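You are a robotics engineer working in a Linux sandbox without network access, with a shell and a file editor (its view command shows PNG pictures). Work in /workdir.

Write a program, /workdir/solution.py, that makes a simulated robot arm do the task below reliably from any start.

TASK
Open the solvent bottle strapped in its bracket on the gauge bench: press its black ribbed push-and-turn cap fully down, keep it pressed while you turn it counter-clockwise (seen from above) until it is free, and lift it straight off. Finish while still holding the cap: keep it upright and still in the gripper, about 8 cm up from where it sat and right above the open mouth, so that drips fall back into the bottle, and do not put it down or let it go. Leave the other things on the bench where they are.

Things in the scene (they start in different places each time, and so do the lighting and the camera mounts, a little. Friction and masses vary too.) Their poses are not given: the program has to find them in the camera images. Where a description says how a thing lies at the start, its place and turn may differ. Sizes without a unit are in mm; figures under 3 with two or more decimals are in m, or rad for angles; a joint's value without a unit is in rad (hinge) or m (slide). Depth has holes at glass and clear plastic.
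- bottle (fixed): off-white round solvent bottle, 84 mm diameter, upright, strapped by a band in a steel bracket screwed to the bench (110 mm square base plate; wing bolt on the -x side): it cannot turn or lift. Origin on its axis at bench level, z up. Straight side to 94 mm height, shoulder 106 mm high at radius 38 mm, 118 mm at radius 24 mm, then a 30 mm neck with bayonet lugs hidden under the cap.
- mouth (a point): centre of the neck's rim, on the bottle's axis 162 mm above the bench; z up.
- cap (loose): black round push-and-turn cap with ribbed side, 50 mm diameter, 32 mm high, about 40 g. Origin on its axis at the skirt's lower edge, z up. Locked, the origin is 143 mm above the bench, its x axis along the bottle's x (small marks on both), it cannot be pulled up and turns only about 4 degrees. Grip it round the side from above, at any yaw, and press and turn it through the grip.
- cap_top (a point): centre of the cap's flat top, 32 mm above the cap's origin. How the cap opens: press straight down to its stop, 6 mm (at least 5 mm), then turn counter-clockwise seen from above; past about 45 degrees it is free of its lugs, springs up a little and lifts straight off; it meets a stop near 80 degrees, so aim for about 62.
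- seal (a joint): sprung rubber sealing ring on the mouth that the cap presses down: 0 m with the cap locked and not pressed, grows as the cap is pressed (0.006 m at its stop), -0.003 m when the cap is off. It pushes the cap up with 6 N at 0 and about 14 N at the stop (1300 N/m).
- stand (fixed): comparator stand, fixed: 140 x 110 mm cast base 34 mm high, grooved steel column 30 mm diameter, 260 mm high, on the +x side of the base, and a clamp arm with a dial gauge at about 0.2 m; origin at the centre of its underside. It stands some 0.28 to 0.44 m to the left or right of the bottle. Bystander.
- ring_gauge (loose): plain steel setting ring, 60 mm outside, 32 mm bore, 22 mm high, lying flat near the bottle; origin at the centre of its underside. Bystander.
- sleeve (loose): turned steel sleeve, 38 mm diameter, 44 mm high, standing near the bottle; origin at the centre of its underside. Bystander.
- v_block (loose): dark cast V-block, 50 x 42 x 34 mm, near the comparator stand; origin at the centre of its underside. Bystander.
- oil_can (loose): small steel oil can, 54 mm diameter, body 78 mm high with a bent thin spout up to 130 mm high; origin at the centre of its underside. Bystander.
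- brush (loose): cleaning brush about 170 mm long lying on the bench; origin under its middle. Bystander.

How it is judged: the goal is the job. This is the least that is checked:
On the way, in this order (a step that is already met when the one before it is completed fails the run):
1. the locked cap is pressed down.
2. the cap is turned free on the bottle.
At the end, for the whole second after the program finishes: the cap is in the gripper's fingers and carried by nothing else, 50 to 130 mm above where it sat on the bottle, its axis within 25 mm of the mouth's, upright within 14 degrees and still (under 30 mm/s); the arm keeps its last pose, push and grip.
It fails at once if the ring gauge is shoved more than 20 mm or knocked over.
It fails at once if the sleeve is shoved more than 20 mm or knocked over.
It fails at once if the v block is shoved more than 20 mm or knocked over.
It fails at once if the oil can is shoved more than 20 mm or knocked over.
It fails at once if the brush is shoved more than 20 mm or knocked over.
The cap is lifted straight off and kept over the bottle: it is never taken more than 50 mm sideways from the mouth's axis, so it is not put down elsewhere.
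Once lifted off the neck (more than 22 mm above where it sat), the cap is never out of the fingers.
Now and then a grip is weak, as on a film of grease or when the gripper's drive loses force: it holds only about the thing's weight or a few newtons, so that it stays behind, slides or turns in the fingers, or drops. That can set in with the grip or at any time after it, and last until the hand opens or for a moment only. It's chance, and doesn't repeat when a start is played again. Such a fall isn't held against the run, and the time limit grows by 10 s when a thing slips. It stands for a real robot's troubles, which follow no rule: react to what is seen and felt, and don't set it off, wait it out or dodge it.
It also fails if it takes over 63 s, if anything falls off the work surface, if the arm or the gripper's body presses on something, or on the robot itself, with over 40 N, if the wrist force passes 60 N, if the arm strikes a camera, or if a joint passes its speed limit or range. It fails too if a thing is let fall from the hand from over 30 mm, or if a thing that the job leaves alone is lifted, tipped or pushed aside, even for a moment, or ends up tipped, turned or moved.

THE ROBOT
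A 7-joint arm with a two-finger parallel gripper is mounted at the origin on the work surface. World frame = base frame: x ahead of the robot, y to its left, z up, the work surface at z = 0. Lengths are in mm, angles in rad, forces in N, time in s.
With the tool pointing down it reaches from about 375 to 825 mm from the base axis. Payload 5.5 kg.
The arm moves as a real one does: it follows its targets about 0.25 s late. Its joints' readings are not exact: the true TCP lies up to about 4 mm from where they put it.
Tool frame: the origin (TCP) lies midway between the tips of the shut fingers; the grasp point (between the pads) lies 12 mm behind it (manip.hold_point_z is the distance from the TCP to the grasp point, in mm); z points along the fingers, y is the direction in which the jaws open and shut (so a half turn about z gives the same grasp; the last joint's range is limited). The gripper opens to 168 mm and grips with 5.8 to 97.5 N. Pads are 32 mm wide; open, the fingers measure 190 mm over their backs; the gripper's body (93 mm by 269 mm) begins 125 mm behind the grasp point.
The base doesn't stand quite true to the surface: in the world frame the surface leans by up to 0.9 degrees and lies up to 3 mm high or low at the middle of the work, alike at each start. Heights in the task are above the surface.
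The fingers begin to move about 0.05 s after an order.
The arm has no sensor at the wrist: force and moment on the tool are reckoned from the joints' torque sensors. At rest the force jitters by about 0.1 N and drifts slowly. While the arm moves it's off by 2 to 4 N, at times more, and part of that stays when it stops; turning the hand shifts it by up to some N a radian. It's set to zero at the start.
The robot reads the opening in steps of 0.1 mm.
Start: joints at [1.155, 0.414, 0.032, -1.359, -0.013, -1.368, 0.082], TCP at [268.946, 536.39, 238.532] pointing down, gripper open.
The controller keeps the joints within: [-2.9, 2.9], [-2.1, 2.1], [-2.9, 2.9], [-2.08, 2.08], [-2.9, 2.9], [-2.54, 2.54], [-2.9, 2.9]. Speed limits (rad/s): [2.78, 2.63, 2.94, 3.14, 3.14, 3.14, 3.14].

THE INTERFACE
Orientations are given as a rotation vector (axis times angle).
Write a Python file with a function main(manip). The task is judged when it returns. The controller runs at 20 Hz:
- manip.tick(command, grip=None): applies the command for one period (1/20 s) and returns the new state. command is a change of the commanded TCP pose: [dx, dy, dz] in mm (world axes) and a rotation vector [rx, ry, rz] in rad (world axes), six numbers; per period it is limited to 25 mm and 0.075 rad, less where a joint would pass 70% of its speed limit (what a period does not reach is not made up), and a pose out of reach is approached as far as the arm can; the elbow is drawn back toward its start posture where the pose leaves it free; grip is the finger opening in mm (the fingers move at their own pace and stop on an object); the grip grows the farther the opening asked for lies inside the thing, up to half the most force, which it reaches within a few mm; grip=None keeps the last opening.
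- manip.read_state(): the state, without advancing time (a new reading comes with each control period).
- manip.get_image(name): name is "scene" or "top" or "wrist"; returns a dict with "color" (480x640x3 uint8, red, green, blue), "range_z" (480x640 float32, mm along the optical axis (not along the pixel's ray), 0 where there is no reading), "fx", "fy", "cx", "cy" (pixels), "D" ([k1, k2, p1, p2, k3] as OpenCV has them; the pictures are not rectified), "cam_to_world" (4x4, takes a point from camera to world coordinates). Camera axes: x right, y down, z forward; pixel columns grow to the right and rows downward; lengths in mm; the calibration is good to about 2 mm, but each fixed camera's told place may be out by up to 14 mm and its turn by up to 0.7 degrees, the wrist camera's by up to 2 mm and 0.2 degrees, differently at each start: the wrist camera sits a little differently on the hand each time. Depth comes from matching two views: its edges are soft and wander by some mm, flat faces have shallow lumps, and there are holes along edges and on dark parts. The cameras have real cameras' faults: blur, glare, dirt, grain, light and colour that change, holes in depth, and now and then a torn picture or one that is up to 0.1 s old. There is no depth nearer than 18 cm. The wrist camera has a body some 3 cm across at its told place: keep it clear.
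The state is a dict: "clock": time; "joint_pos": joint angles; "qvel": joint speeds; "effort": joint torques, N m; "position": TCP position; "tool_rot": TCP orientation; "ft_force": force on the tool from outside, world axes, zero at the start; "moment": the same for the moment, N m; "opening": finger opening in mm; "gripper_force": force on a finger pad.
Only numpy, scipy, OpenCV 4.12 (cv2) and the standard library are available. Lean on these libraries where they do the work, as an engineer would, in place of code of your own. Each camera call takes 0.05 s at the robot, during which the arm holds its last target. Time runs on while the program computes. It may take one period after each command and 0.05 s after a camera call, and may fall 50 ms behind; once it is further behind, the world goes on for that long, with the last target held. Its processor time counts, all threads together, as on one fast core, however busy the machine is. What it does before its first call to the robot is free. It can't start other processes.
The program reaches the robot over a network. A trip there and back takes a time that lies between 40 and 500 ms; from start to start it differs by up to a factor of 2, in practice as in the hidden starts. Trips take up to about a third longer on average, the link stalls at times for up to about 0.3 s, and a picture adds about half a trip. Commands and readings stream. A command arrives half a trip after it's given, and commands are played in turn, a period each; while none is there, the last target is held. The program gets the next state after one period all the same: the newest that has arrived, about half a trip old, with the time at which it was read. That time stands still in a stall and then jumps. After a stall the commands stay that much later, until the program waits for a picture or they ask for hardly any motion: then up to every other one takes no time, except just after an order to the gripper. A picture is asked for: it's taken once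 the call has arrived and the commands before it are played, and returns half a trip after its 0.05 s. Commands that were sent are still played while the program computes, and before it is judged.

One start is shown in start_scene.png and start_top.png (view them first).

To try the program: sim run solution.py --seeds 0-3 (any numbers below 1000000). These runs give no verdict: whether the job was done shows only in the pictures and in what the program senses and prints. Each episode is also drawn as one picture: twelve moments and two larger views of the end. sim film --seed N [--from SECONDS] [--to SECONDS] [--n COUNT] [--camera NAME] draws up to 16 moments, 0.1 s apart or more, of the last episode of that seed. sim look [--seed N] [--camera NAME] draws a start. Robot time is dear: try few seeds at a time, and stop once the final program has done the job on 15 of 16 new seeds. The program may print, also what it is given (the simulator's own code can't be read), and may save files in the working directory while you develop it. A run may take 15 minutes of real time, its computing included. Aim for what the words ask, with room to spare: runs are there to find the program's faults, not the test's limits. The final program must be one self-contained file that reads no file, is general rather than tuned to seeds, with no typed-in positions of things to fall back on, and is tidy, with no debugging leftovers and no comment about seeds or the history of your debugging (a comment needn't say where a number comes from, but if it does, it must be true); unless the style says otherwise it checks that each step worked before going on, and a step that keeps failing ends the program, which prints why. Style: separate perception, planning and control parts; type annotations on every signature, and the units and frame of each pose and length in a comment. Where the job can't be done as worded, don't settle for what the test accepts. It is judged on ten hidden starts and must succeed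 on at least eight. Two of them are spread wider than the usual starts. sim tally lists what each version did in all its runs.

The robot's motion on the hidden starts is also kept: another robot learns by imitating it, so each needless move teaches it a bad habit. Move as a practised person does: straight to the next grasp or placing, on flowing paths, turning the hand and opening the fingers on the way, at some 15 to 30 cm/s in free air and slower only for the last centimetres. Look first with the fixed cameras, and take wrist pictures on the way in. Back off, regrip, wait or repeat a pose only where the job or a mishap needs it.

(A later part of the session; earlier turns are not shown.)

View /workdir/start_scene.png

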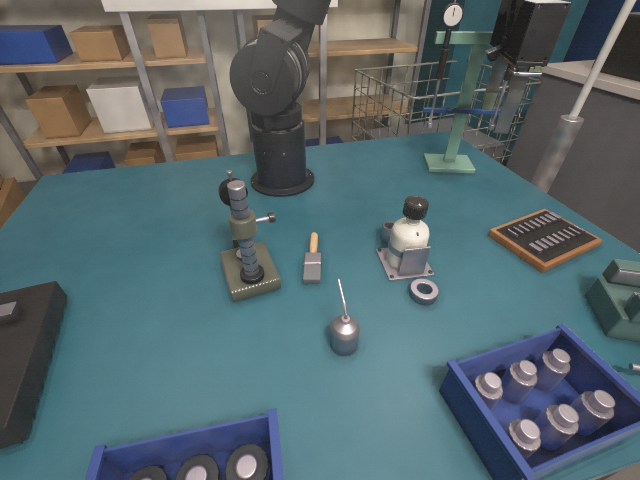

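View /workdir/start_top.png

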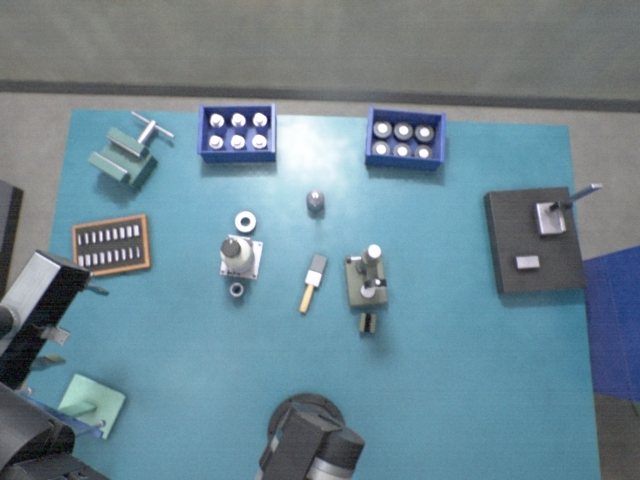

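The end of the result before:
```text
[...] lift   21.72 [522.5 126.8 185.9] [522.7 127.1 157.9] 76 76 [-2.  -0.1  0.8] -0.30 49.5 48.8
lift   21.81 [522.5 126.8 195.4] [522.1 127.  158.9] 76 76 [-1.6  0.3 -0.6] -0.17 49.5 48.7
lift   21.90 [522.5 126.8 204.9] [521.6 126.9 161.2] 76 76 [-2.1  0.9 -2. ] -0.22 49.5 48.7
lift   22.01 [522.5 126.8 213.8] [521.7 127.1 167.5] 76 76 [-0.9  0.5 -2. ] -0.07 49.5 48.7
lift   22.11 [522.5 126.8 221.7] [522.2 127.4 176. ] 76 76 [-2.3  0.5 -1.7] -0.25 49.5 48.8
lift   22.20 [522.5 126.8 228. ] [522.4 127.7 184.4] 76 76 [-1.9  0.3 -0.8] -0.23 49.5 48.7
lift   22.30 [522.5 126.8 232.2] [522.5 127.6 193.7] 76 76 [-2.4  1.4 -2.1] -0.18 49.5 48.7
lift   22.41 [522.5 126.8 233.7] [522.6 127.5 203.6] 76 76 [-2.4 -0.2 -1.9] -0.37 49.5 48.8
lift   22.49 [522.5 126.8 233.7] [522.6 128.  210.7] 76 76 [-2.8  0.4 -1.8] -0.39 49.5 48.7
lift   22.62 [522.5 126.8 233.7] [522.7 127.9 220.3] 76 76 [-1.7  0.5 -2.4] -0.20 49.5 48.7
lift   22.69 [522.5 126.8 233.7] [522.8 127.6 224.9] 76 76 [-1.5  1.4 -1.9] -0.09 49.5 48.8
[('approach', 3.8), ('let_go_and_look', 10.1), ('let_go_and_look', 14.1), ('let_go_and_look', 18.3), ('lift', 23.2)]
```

```bash
cd /workdir; cat > j.py <<'E'
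import pickle,numpy as np
np.set_printoptions(precision=2,suppress=True,linewidth=220)
def show(S,a,b,k=1):
    S=[(c,s) for c,s in S if a<=s['clock']<=b]; q0=S[0][1]['joint_pos']; e0=S[0][1]['effort']; print(q0)
    for c,s in S[::k]: print(f"{s['clock']:.2f} e={s['position'][2]-c:.2f}",(s['joint_pos']-q0)*1000,s['ft_force'],(s['effort']-e0))
log=pickle.load(open('data/e_560_259.pkl','rb'))[0]; S=[(p[2],s) for t,p,r,s in log]
show(S,8.1,9.9,3); show(S,13.5,17.6,2)
s0,L,_=pickle.load(open('data/r_586_224.pkl','rb')); S=[(c[2]+s0['position'][2],s) for t,c,s in L]
show(S,4.8,8.2,2);show(S,15.2,19,2)
E
python3 j.py
```

```text
[ 0.51  0.51 -0.01 -1.43  0.01 -1.2   0.07]
8.12 e=0.45 [0. 0. 0. 0. 0. 0. 0.] [ 5.26 -1.99  0.65] [0. 0. 0. 0. 0. 0. 0.]
8.28 e=0.30 [-1.72  0.    0.74 -0.31 -0.44  0.1   0.33] [ 4.57 -2.38  0.84] [-0.13 -2.45  0.5   0.28 -0.02  0.34  0.05]
8.43 e=0.21 [-2.37  0.    1.27 -0.5  -0.76  0.15  0.59] [ 4.19 -2.71  1.13] [-1.59 -6.66  1.14  0.21 -0.04  0.44  0.06]
8.58 e=0.12 [-3.28 -0.03  2.3  -0.77 -2.1   0.12  1.07] [ 3.44 -4.15  5.85] [ -1.1  -13.9    2.22  -0.48   0.9    0.45   0.05]
8.72 e=-0.05 [-4.38 -0.03  3.72 -1.02 -2.6   0.13  1.65] [ 3.69 -4.66  6.68] [ -0.28 -18.54   2.55  -0.63   0.91   0.56   0.07]
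8.88 e=-0.28 [-5.64 -0.03  5.66 -1.41 -3.64  0.13  2.39] [ 4.15 -4.29  6.78] [ -0.48 -22.56   2.17  -1.4    0.91   0.56   0.05]
9.03 e=-0.49 [-6.81 -0.03  7.43 -1.77 -4.58  0.16  3.08] [ 4.31 -4.49  7.27] [ -0.29 -26.24   2.37  -1.54   1.05   0.89   0.09]
9.18 e=-0.69 [-7.92 -0.03  9.13 -2.12 -5.49  0.18  3.76] [ 4.9  -4.08  7.71] [ -0.33 -29.6    2.27  -2.14   1.06   0.91   0.07]
9.33 e=-0.95 [-9.03 -0.04 10.8  -2.61 -6.36  0.43  4.42] [ 4.72 -4.1   8.3 ] [ -0.3  -32.8    2.41  -2.15   1.06   0.56   0.07]
9.45 e=-1.12 [-9.82 -0.03 11.99 -2.92 -6.98  0.55  4.88] [ 4.72 -4.15  8.12] [ -0.33 -35.44   2.37  -2.23   1.07   0.58   0.08]
9.63 e=-1.36 [-10.98  -0.04  13.74  -3.35  -7.92   0.69   5.58] [ 5.01 -4.23  8.3 ] [ -0.12 -38.66   2.47  -2.35   1.17   0.5    0.06]
9.78 e=-1.31 [-11.81  -0.46  14.98  -3.77  -8.54   0.79   6.07] [ 5.09 -4.82  7.14] [  0.13 -35.91   2.81  -1.87   1.27   0.53   0.07]
[ 0.49  0.51  0.02 -1.45 -0.01 -1.18  0.09]
13.55 e=2.30 [0. 0. 0. 0. 0. 0. 0.] [-4.93 -5.21 41.38] [0. 0. 0. 0. 0. 0. 0.]
13.64 e=2.28 [-0.11 -0.01  0.17 -0.05 -0.11  0.04  0.08] [-5.2  -5.63 42.6 ] [ 0.14 -0.1   0.21 -0.26  0.11  0.19 -0.01]
13.72 e=2.26 [-0.21 -0.01  0.34 -0.09 -0.22  0.05  0.15] [-5.59 -5.6  43.61] [ 0.1  -0.31  0.23 -0.53  0.12  0.25 -0.01]
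13.84 e=2.25 [-0.36 -0.02  0.56 -0.12 -0.35  0.04  0.24] [-5.67 -5.55 44.56] [ 0.06 -0.66  0.26 -0.77  0.12  0.32 -0.02]
13.94 e=2.24 [-0.48 -0.02  0.76 -0.14 -0.46  0.02  0.33] [-6.2  -5.46 45.48] [-0.11 -1.01  0.19 -0.87  0.06  0.4   0.  ]
14.04 e=2.22 [-0.6  -0.02  0.94 -0.17 -0.56  0.02  0.4 ] [-6.44 -5.36 46.24] [-0.19 -1.34  0.18 -1.04  0.05  0.39  0.  ]
14.13 e=2.21 [-0.7  -0.02  1.1  -0.19 -0.64  0.    0.47] [-6.64 -5.49 46.94] [-0.24 -1.68  0.19 -1.13  0.04  0.41  0.  ]
14.25 e=2.19 [-0.84 -0.02  1.3  -0.21 -0.75 -0.01  0.56] [-7.11 -5.55 47.96] [-0.3  -2.04  0.23 -1.27  0.04  0.42  0.  ]
14.35 e=2.18 [-0.94 -0.03  1.46 -0.23 -0.84 -0.02  0.63] [-7.35 -5.72 48.54] [-0.31 -2.41  0.27 -1.34  0.04  0.44  0.  ]
14.45 e=2.17 [-1.06 -0.03  1.65 -0.25 -0.95 -0.02  0.65] [-7.74 -5.83 49.3 ] [-0.84 -3.22  0.81 -1.53  0.05  0.48 -0.14]
14.54 e=2.12 [-1.43 -0.05  2.22 -0.34 -1.29 -0.04  0.43] [-8.69 -5.83 51.76] [-2.48 -6.49  2.01 -2.03 -0.07  0.64 -1.28]
14.64 e=2.01 [-2.73 -0.16  4.21 -0.65 -2.4  -0.12 -8.93] [-10.87  -6.82  57.44] [ -3.45 -10.77   3.57  -3.27  -0.01   0.7   -1.43]
14.74 e=2.06 [ -5.45  -1.07   8.29  -1.59  -4.66   0.02 -29.01] [-7.09 -4.54 53.7 ] [-4.1  -9.15  3.49 -4.66 -0.02  0.91 -1.16]
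14.82 e=2.07 [ -8.52  -2.08  12.87  -2.78  -7.1    0.26 -49.98] [-6.52 -5.08 53.88] [ -3.5  -10.23   3.51  -4.44   0.26   0.37  -1.4 ]
14.94 e=2.07 [-15.39  -4.36  22.92  -5.57 -12.29   1.02 -99.1 ] [-6.03 -4.07 52.95] [ -3.74 -10.09   2.85  -4.68  -0.04  -0.05  -1.43]
15.03 e=2.08 [ -21.61   -6.43   32.     -8.1   -16.91    1.68 -144.48] [-4.9  -4.21 52.75] [-3.29 -9.76  2.88 -4.37 -0.01  0.03 -1.43]
15.13 e=2.08 [ -29.31   -8.94   43.2   -11.27  -22.58    2.35 -201.88] [-7.42 -3.61 51.81] [ -3.46 -10.07   2.09  -3.76  -0.35   0.31  -1.34]
15.25 e=2.07 [ -39.18  -12.08   57.48  -15.33  -29.71    2.91 -277.35] [-5.98 -2.92 51.18] [-2.89 -9.79  1.76 -4.17 -0.37 -0.12 -1.45]
15.35 e=2.06 [ -48.13  -14.87   70.36  -19.01  -36.11    3.35 -347.87] [-6.54 -2.94 50.04] [ -2.77 -10.01   1.18  -3.51  -0.54  -0.01  -1.41]
15.45 e=2.07 [ -57.2   -17.64   83.35  -22.7   -42.49    3.78 -420.87] [-5.8  -2.23 50.31] [-2.45 -9.05 -0.2  -3.62 -0.82 -0.14 -1.4 ]
15.54 e=2.06 [ -65.3   -20.04   94.9   -25.98  -48.1     4.17 -488.76] [-6.08 -3.69 49.73] [-2.04 -9.47  0.83 -3.09 -0.51  0.1  -1.33]
15.65 e=2.07 [ -74.67  -22.75  108.27  -29.74  -54.56    4.6  -570.5 ] [-6.25 -2.3  48.77] [-2.12 -9.57 -0.08 -3.21 -0.72 -0.31 -1.3 ]
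15.74 e=2.07 [ -82.29  -24.9   119.12  -32.78  -59.71    4.96 -639.56] [-7.36 -2.12 49.3 ] [-1.85 -9.05 -0.67 -2.83 -0.92  0.   -1.26]
15.85 e=2.07 [ -90.62  -27.19  130.94  -36.07  -65.24    5.31 -719.13] [-8.3  -2.01 48.95] [-1.66 -8.9  -1.44 -2.17 -1.12  0.29 -1.15]
15.95 e=2.07 [ -97.39  -29.02  140.57  -38.74  -69.64    5.47 -788.61] [-8.09 -1.48 48.66] [-1.27 -8.73 -2.04 -2.23 -1.24  0.12 -1.17]
16.05 e=2.06 [-103.08  -30.54  148.66  -40.99  -73.27    5.54 -852.71] [-9.21 -1.82 48.51] [-1.02 -8.56 -2.65 -1.62 -1.42  0.46 -1.11]
16.15 e=2.06 [-107.49  -31.7   154.92  -42.72  -76.05    5.54 -909.69] [-9.13 -2.1  47.57] [-0.47 -8.86 -3.06 -1.09 -1.45  0.52 -1.13]
16.25 e=2.06 [-110.44  -32.46  159.11  -43.88  -77.9     5.54 -958.09] [-9.94 -2.2  49.44] [-0.04 -7.54 -3.51 -1.3  -1.43  0.81 -0.99]
16.33 e=2.06 [-111.66  -32.77  160.84  -44.34  -78.62    5.53 -990.48] [-11.44  -1.77  49.25] [-0.26 -7.67 -4.43 -0.58 -1.93  1.05 -1.1 ]
16.40 e=2.05 [ -111.82   -32.8    161.06   -44.39   -78.71     5.53 -1010.79] [-11.35  -1.89  47.93] [ 3.01 -7.24 -6.22  0.31 -1.42  0.9  -1.04]
16.54 e=2.06 [ -111.82   -32.8    161.06   -44.39   -78.71     5.53 -1036.89] [-9.99 -0.85 48.1 ] [ 26.99   2.04 -28.14   4.39   1.29   0.26  -1.25]
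16.64 e=2.07 [ -110.99   -32.8    159.72   -44.37   -78.13     5.91 -1047.12] [-11.47   4.1   47.26] [ 29.78   9.03 -34.82   9.28   2.31  -0.07  -1.04]
16.74 e=2.10 [ -108.31   -32.8    155.67   -44.35   -76.11     7.06 -1052.54] [-9.26  6.01 45.71] [ 27.02  16.54 -32.73  13.98   2.07  -1.41  -1.09]
16.85 e=2.23 [ -104.71   -32.76   150.53   -44.04   -73.74     8.15 -1056.41] [-6.6   6.35 37.49] [ 26.39  25.31 -32.31  16.73   2.2   -2.44  -1.1 ]
16.94 e=2.39 [ -101.64   -32.66   146.08   -43.55   -71.69     8.75 -1059.23] [-4.16  5.56 28.32] [ 27.43  29.66 -31.59  19.66   2.59  -3.12  -0.9 ]
17.40 e=1.55 [  -88.14   -29.03   126.8    -38.36   -62.69     8.93 -1067.34] [-6.8   4.34 32.44] [ 24.95  26.32 -29.73  19.12   2.45  -3.55  -0.92]
17.52 e=0.75 [  -87.12   -28.76   125.36   -37.97   -62.02     8.93 -1067.95] [-6.79  4.05 32.26] [ 26.22  26.79 -30.39  19.46   2.54  -3.53  -0.91]
17.59 e=-0.04 [  -86.8    -28.67   124.84   -37.81   -61.71     8.92 -1068.22] [-6.87  3.94 31.41] [ 28.2   26.79 -31.95  20.26   2.59  -3.7   -0.91]
[ 0.47  0.56 -0.06 -1.35  0.03 -1.23  0.05]
4.82 e=2.25 [0. 0. 0. 0. 0. 0. 0.] [0.73 3.01 1.58] [0. 0. 0. 0. 0. 0. 0.]
4.92 e=1.12 [-2.47 -0.01  3.88 -2.36 -2.21  2.79  1.54] [1.   4.16 1.71] [-0.54 -7.7  -0.53 -1.37 -0.32 -0.25 -0.03]
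5.02 e=0.32 [-4.52 -0.    7.16 -3.93 -4.08  3.99  2.86] [0.65 4.22 0.98] [ -0.57 -17.19  -0.69  -1.01  -0.42  -0.17  -0.05]
5.12 e=-0.14 [-6.9  -0.04 10.84 -5.07 -6.5   4.52  4.38] [-0.59  4.44  6.93] [ -0.72 -30.31  -0.07  -3.1   -0.13   0.33  -0.06]
5.22 e=0.33 [-9.   -0.04 14.22 -6.02 -8.44  5.    5.76] [0.45 4.   8.02] [ -0.5  -37.13   0.11  -3.57   0.11   0.05  -0.01]
5.32 e=1.53 [-10.87  -0.11  17.25  -6.89 -10.21   5.4    7.  ] [0.35 3.58 9.08] [ -0.22 -40.54   0.36  -3.79   0.28   0.05  -0.01]
5.41 e=3.27 [-12.7   -0.7   20.17  -7.72 -11.88   5.61   8.2 ] [0.24 3.83 8.9 ] [ -0.38 -38.45   0.25  -3.85   0.18   0.09  -0.03]
5.48 e=4.94 [-14.16  -1.36  22.49  -8.42 -13.2    5.73   9.14] [0.26 3.89 8.7 ] [ -0.38 -37.35   0.3   -3.82   0.18   0.08  -0.02]
5.62 e=5.85 [-16.79  -2.41  26.67  -9.86 -15.57   6.28  10.84] [-0.28  3.93  9.04] [ -0.49 -35.86   0.19  -4.09   0.08   0.32  -0.03]
5.72 e=5.45 [-18.54  -2.72  29.44 -11.43 -17.11   7.6   11.94] [-0.68  3.88  9.96] [ -0.55 -34.86   0.22  -4.34   0.05   0.52  -0.03]
5.82 e=4.55 [-20.05  -2.72  31.82 -13.43 -18.43   9.71  12.86] [-1.43  3.64 10.7 ] [ -0.57 -31.75   0.28  -4.12   0.02   0.76  -0.04]
5.92 e=3.34 [-21.71  -2.73  34.45 -16.22 -19.88  12.83  13.89] [-2.35  3.4  12.34] [ -0.7  -25.79   0.51  -4.     0.02   1.18  -0.05]
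6.02 e=2.31 [-23.05  -2.74  36.57 -18.63 -21.07  15.55  14.74] [-2.05  3.82 13.29] [ -0.89 -22.21   0.49  -4.17   0.02   1.05  -0.03]
6.11 e=1.42 [-24.35  -2.74  38.64 -20.69 -22.24  17.81  15.57] [-2.67  3.25 16.55] [ -0.65 -21.51   0.91  -4.06   0.2    1.19  -0.  ]
6.19 e=1.16 [-25.45  -2.83  40.45 -21.27 -23.4   18.24  16.35] [-6.48  3.27 31.56] [ -1.6  -23.12   1.5   -9.03   0.41   2.63  -0.02]
6.33 e=1.01 [-27.17  -3.19  43.26 -21.83 -25.12  18.2   17.56] [-7.69  3.13 38.1 ] [ -1.97 -20.25   2.15 -10.88   0.59   3.89  -0.01]
6.42 e=0.91 [-28.5   -3.82  45.38 -22.66 -26.35  18.57  18.44] [-8.77  2.66 39.34] [ -1.75 -18.68   2.3  -10.39   0.65   3.91  -0.  ]
6.51 e=0.83 [-29.59  -4.3   47.1  -23.25 -27.33  18.75  19.15] [-8.7   2.59 39.56] [ -1.74 -18.45   2.31 -10.49   0.65   3.96   0.01]
6.58 e=0.74 [-30.56  -4.69  48.61 -23.72 -28.19  18.86  19.75] [-9.06  2.6  39.94] [ -1.99 -18.49   2.43 -10.61   0.61   4.02  -0.02]
6.72 e=0.65 [-32.68  -5.51  51.99 -24.71 -30.16  19.03  18.77] [-8.86  2.78 40.29] [ -5.16 -20.31   5.42 -11.41   0.46   3.93  -1.38]
6.83 e=0.56 [-36.36  -6.92  57.9  -26.37 -33.66  19.4   -0.42] [-8.85  4.3  41.12] [ -7.94 -21.07   6.83 -12.38   0.03   3.7   -1.44]
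6.92 e=0.50 [-41.81  -8.96  66.46 -28.75 -38.65  20.1  -33.14] [-7.04  3.5  39.65] [ -7.74 -22.     7.63 -12.09   0.38   3.29  -1.51]
7.02 e=-0.19 [-50.31 -11.61  79.6  -33.26 -45.81  22.99 -87.61] [0.45 3.69 5.85] [ -6.05 -35.53   6.25  -4.01  -0.32  -0.08  -1.33]
7.12 e=-2.11 [ -62.2   -13.98   97.56  -40.38  -55.78   24.56 -164.65] [1.76 1.98 2.25] [ -3.04 -48.09   6.32  -1.34   0.48  -0.27  -1.45]
7.22 e=-2.53 [ -74.74  -17.74  116.48  -45.98  -65.77   24.96 -250.97] [0.98 1.8  1.45] [ -2.11 -45.47   6.03  -1.71   0.37  -0.01  -1.38]
7.32 e=-2.44 [ -87.03  -21.99  135.15  -51.29  -75.62   25.42 -339.09] [1.27 0.85 0.33] [ -1.22 -42.81   5.43  -1.37   0.6   -0.05  -1.29]
7.42 e=-2.43 [-101.01  -26.59  155.68  -57.42  -85.96   25.9  -435.87] [ 3.06  5.01 -2.87] [  3.34 -41.63   6.49   0.85  -0.78  -0.02  -2.86]
7.49 e=-2.26 [-110.59  -29.75  170.35  -61.31  -93.4    26.12 -511.88] [-0.12  1.24  0.25] [ 10.35 -36.71  -4.67   0.89   0.66   0.17  -0.85]
7.62 e=-4.55 [-119.79  -32.85  184.21  -64.8   -99.92   26.13 -585.88] [ 1.2   0.77 -0.02] [ 10.43 -35.76  -4.01   0.39   0.83   0.13  -0.79]
7.72 e=-11.35 [-121.63  -33.48  186.62  -65.54 -101.6    26.13 -616.45] [1.26 0.73 0.07] [  6.99 -42.11   0.2   -0.06   0.85   0.1   -0.84]
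7.82 e=-20.74 [-121.64  -34.04  186.63  -65.57 -101.74   26.13 -633.05] [ 2.34  0.79 -0.46] [ 16.76 -42.72  -6.65   1.06   1.34  -0.19  -0.83]
7.92 e=-31.41 [-121.64  -34.84  186.63  -65.56 -101.73   26.13 -641.81] [ 1.43  1.59 -0.13] [ 30.87 -39.83 -20.88   4.1    2.73  -0.19  -0.88]
8.03 e=-42.17 [-120.73  -35.36  184.78  -65.56 -101.73   26.13 -644.51] [ 1.44  2.03 -0.48] [ 41.55 -41.37 -29.88  14.77   6.62  -2.    -0.12]
8.11 e=-51.17 [-117.25  -35.64  178.8   -64.43  -99.09   26.12 -633.25] [-0.33  0.52 -1.69] [ 43.2  -45.56 -28.24  26.63   6.8   -7.26   0.3 ]
[ 0.41  0.54  0.03 -1.38 -0.02 -1.22  0.08]
15.21 e=1.93 [0. 0. 0. 0. 0. 0. 0.] [0.6  3.44 1.29] [0. 0. 0. 0. 0. 0. 0.]
15.28 e=1.57 [ 0.42  0.1   0.   -0.76 -0.    1.27  0.33] [0.61 3.12 0.58] [-0.85  0.92  0.76 -0.04 -0.44 -0.06 -0.07]
15.41 e=1.20 [ 0.72  0.18 -0.12 -1.75 -0.9   2.35  0.6 ] [-2.28  2.08  5.29] [-0.97  2.43  4.5   0.7   1.    0.52 -0.16]
15.50 e=1.64 [ 0.85  0.18 -0.11 -1.86 -1.21  2.44  0.78] [-0.53  1.6   6.41] [-2.14  3.51  6.47 -1.95 -0.17  0.64 -0.14]
15.59 e=2.77 [ 0.85  0.17 -0.11 -1.94 -1.22  2.53  0.91] [-0.33  1.74  7.5 ] [-3.62  3.79  9.34 -2.33 -0.44  0.78 -0.14]
15.69 e=4.17 [ 0.85  0.17 -0.11 -2.21 -1.22  2.9   1.08] [-0.5   1.77  8.04] [-5.31  3.33 11.32 -2.16 -0.76  0.67 -0.14]
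15.80 e=5.60 [ 0.85  0.17 -0.12 -2.39 -1.21  3.14  1.21] [-0.46  1.72  8.34] [-7.55  5.41 13.25 -2.66 -1.13  0.79 -0.13]
15.90 e=6.55 [ 0.86  0.19 -0.11 -2.92 -1.3   3.87  1.26] [-1.32  2.25  8.76] [-9.23  9.42 14.81 -2.66 -1.21  1.03 -0.13]
15.98 e=6.43 [ 0.86  0.59 -0.11 -3.76 -1.3   5.15  1.27] [-1.84  2.34  8.19] [-10.7    7.84  15.37  -2.23  -1.68   1.15  -0.16]
16.10 e=5.11 [ 0.86  1.67 -0.1  -5.42 -1.39  7.77  1.27] [-2.25  2.73 10.09] [-11.81   7.3   16.54  -2.68  -1.6    1.17  -0.12]
16.20 e=3.87 [ 0.86  2.67 -0.1  -6.96 -1.4  10.23  1.26] [-3.16  2.33 10.86] [-12.88   6.56  17.15  -2.15  -1.95   1.5   -0.15]
16.31 e=2.83 [ 0.86  3.51 -0.1  -8.29 -1.49 12.32  1.26] [-3.76  2.02 11.99] [-13.49   6.72  18.61  -2.15  -1.74   1.79  -0.11]
16.39 e=2.31 [ 0.87  3.91 -0.1  -8.99 -1.54 13.42  1.26] [-3.77  2.41 13.31] [-14.6    7.44  19.69  -2.6   -1.59   1.79  -0.07]
16.50 e=1.95 [ 0.87  4.14 -0.09 -9.52 -1.58 14.22  1.26] [-3.76  3.42 14.44] [-16.28   8.57  20.88  -3.26  -2.01   1.73  -0.04]
16.60 e=1.83 [ 0.87  4.19 -0.09 -9.77 -1.59 14.59  1.53] [-3.57  3.8  14.22] [-17.68   8.9   21.97  -3.56  -2.17   1.55  -0.1 ]
16.71 e=1.76 [ 0.87  4.2  -0.09 -9.94 -1.66 14.8   1.53] [-3.89  4.62 14.52] [-18.89   8.77  23.43  -3.62  -2.39   1.57  -0.06]
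16.81 e=2.27 [  0.88   4.2   -0.08 -10.04  -1.66  14.93   1.53] [-3.96  4.43 14.45] [-20.     8.37  24.66  -3.67  -2.6    1.54  -0.01]
16.90 e=2.44 [  0.88   4.19  -0.05 -10.1   -1.75  15.     1.81] [-4.49  5.01 14.32] [-20.94   7.9   25.16  -3.52  -2.62   1.62  -0.11]
17.01 e=2.40 [  0.87   4.19   0.35 -10.22  -2.31  15.     1.81] [-4.15  3.69 14.54] [-22.05   7.77  24.32  -3.42  -1.99   1.77  -0.07]
17.11 e=2.34 [  0.87   4.19   0.53 -10.38  -2.58  15.18   1.81] [-4.45  3.37 14.79] [-23.     9.38  24.7   -3.7   -1.97   1.94  -0.06]
17.18 e=2.21 [  0.87   4.19   0.62 -10.73  -2.72  15.58   2.08] [-4.43  3.12 14.83] [-23.41  10.29  25.15  -3.21  -1.8    1.95  -0.14]
17.27 e=2.11 [  0.87   4.18   0.74 -11.02  -2.91  15.93   2.07] [-4.28  2.56 15.82] [-24.    10.6   25.36  -3.38  -1.61   1.93  -0.1 ]
17.38 e=2.08 [  0.86   4.18   0.92 -11.1   -3.17  15.98   2.08] [-4.39  2.58 17.63] [-25.03  10.71  25.56  -4.21  -1.46   2.09  -0.05]
17.51 e=2.06 [  0.86   4.17   1.1  -11.17  -3.45  16.01   2.35] [-4.17  2.13 18.67] [-25.97  10.37  25.86  -4.54  -1.25   2.11  -0.1 ]
17.60 e=2.05 [  0.86   4.17   1.23 -11.21  -3.64  16.     2.35] [-4.13  1.78 19.16] [-26.73  10.13  25.99  -4.7   -1.17   2.16  -0.09]
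17.69 e=2.36 [  0.86   4.17   1.36 -11.24  -3.85  16.     2.35] [-4.01  1.71 19.52] [-27.4    9.8   26.16  -4.86  -1.04   2.12  -0.06]
17.80 e=2.46 [  0.86   4.16   1.52 -11.27  -4.07  15.99   2.58] [-4.15  1.44 19.9 ] [-28.16   9.44  26.39  -4.96  -0.9    2.13  -0.13]
17.91 e=2.45 [  0.86   4.16   1.66 -11.3   -4.28  15.99   2.62] [-4.17  1.29 20.71] [-28.88   9.29  26.59  -5.11  -0.77   2.17  -0.09]
18.01 e=2.44 [  0.86   4.16   1.78 -11.36  -4.47  16.     2.62] [-3.67  1.07 21.37] [-29.35  10.11  26.76  -5.58  -0.62   2.45  -0.06]
18.10 e=2.41 [  0.85   4.15   1.9  -11.44  -4.64  16.1    2.62] [-4.46  0.39 23.02] [-30.27  10.43  27.35  -5.89  -0.47   2.54  -0.1 ]
18.20 e=2.35 [  0.76   4.13   2.43 -11.65  -5.31  16.18   2.2 ] [-4.57 -0.24 26.67] [-35.46   6.69  30.43  -7.    -0.1    2.79  -1.47]
18.30 e=2.14 [ -0.83   4.08   5.21 -12.04  -7.1   16.1  -12.19] [-7.69 -0.51 36.97] [-37.7   -5.12  32.74  -9.92  -0.25   3.03  -1.5 ]
```

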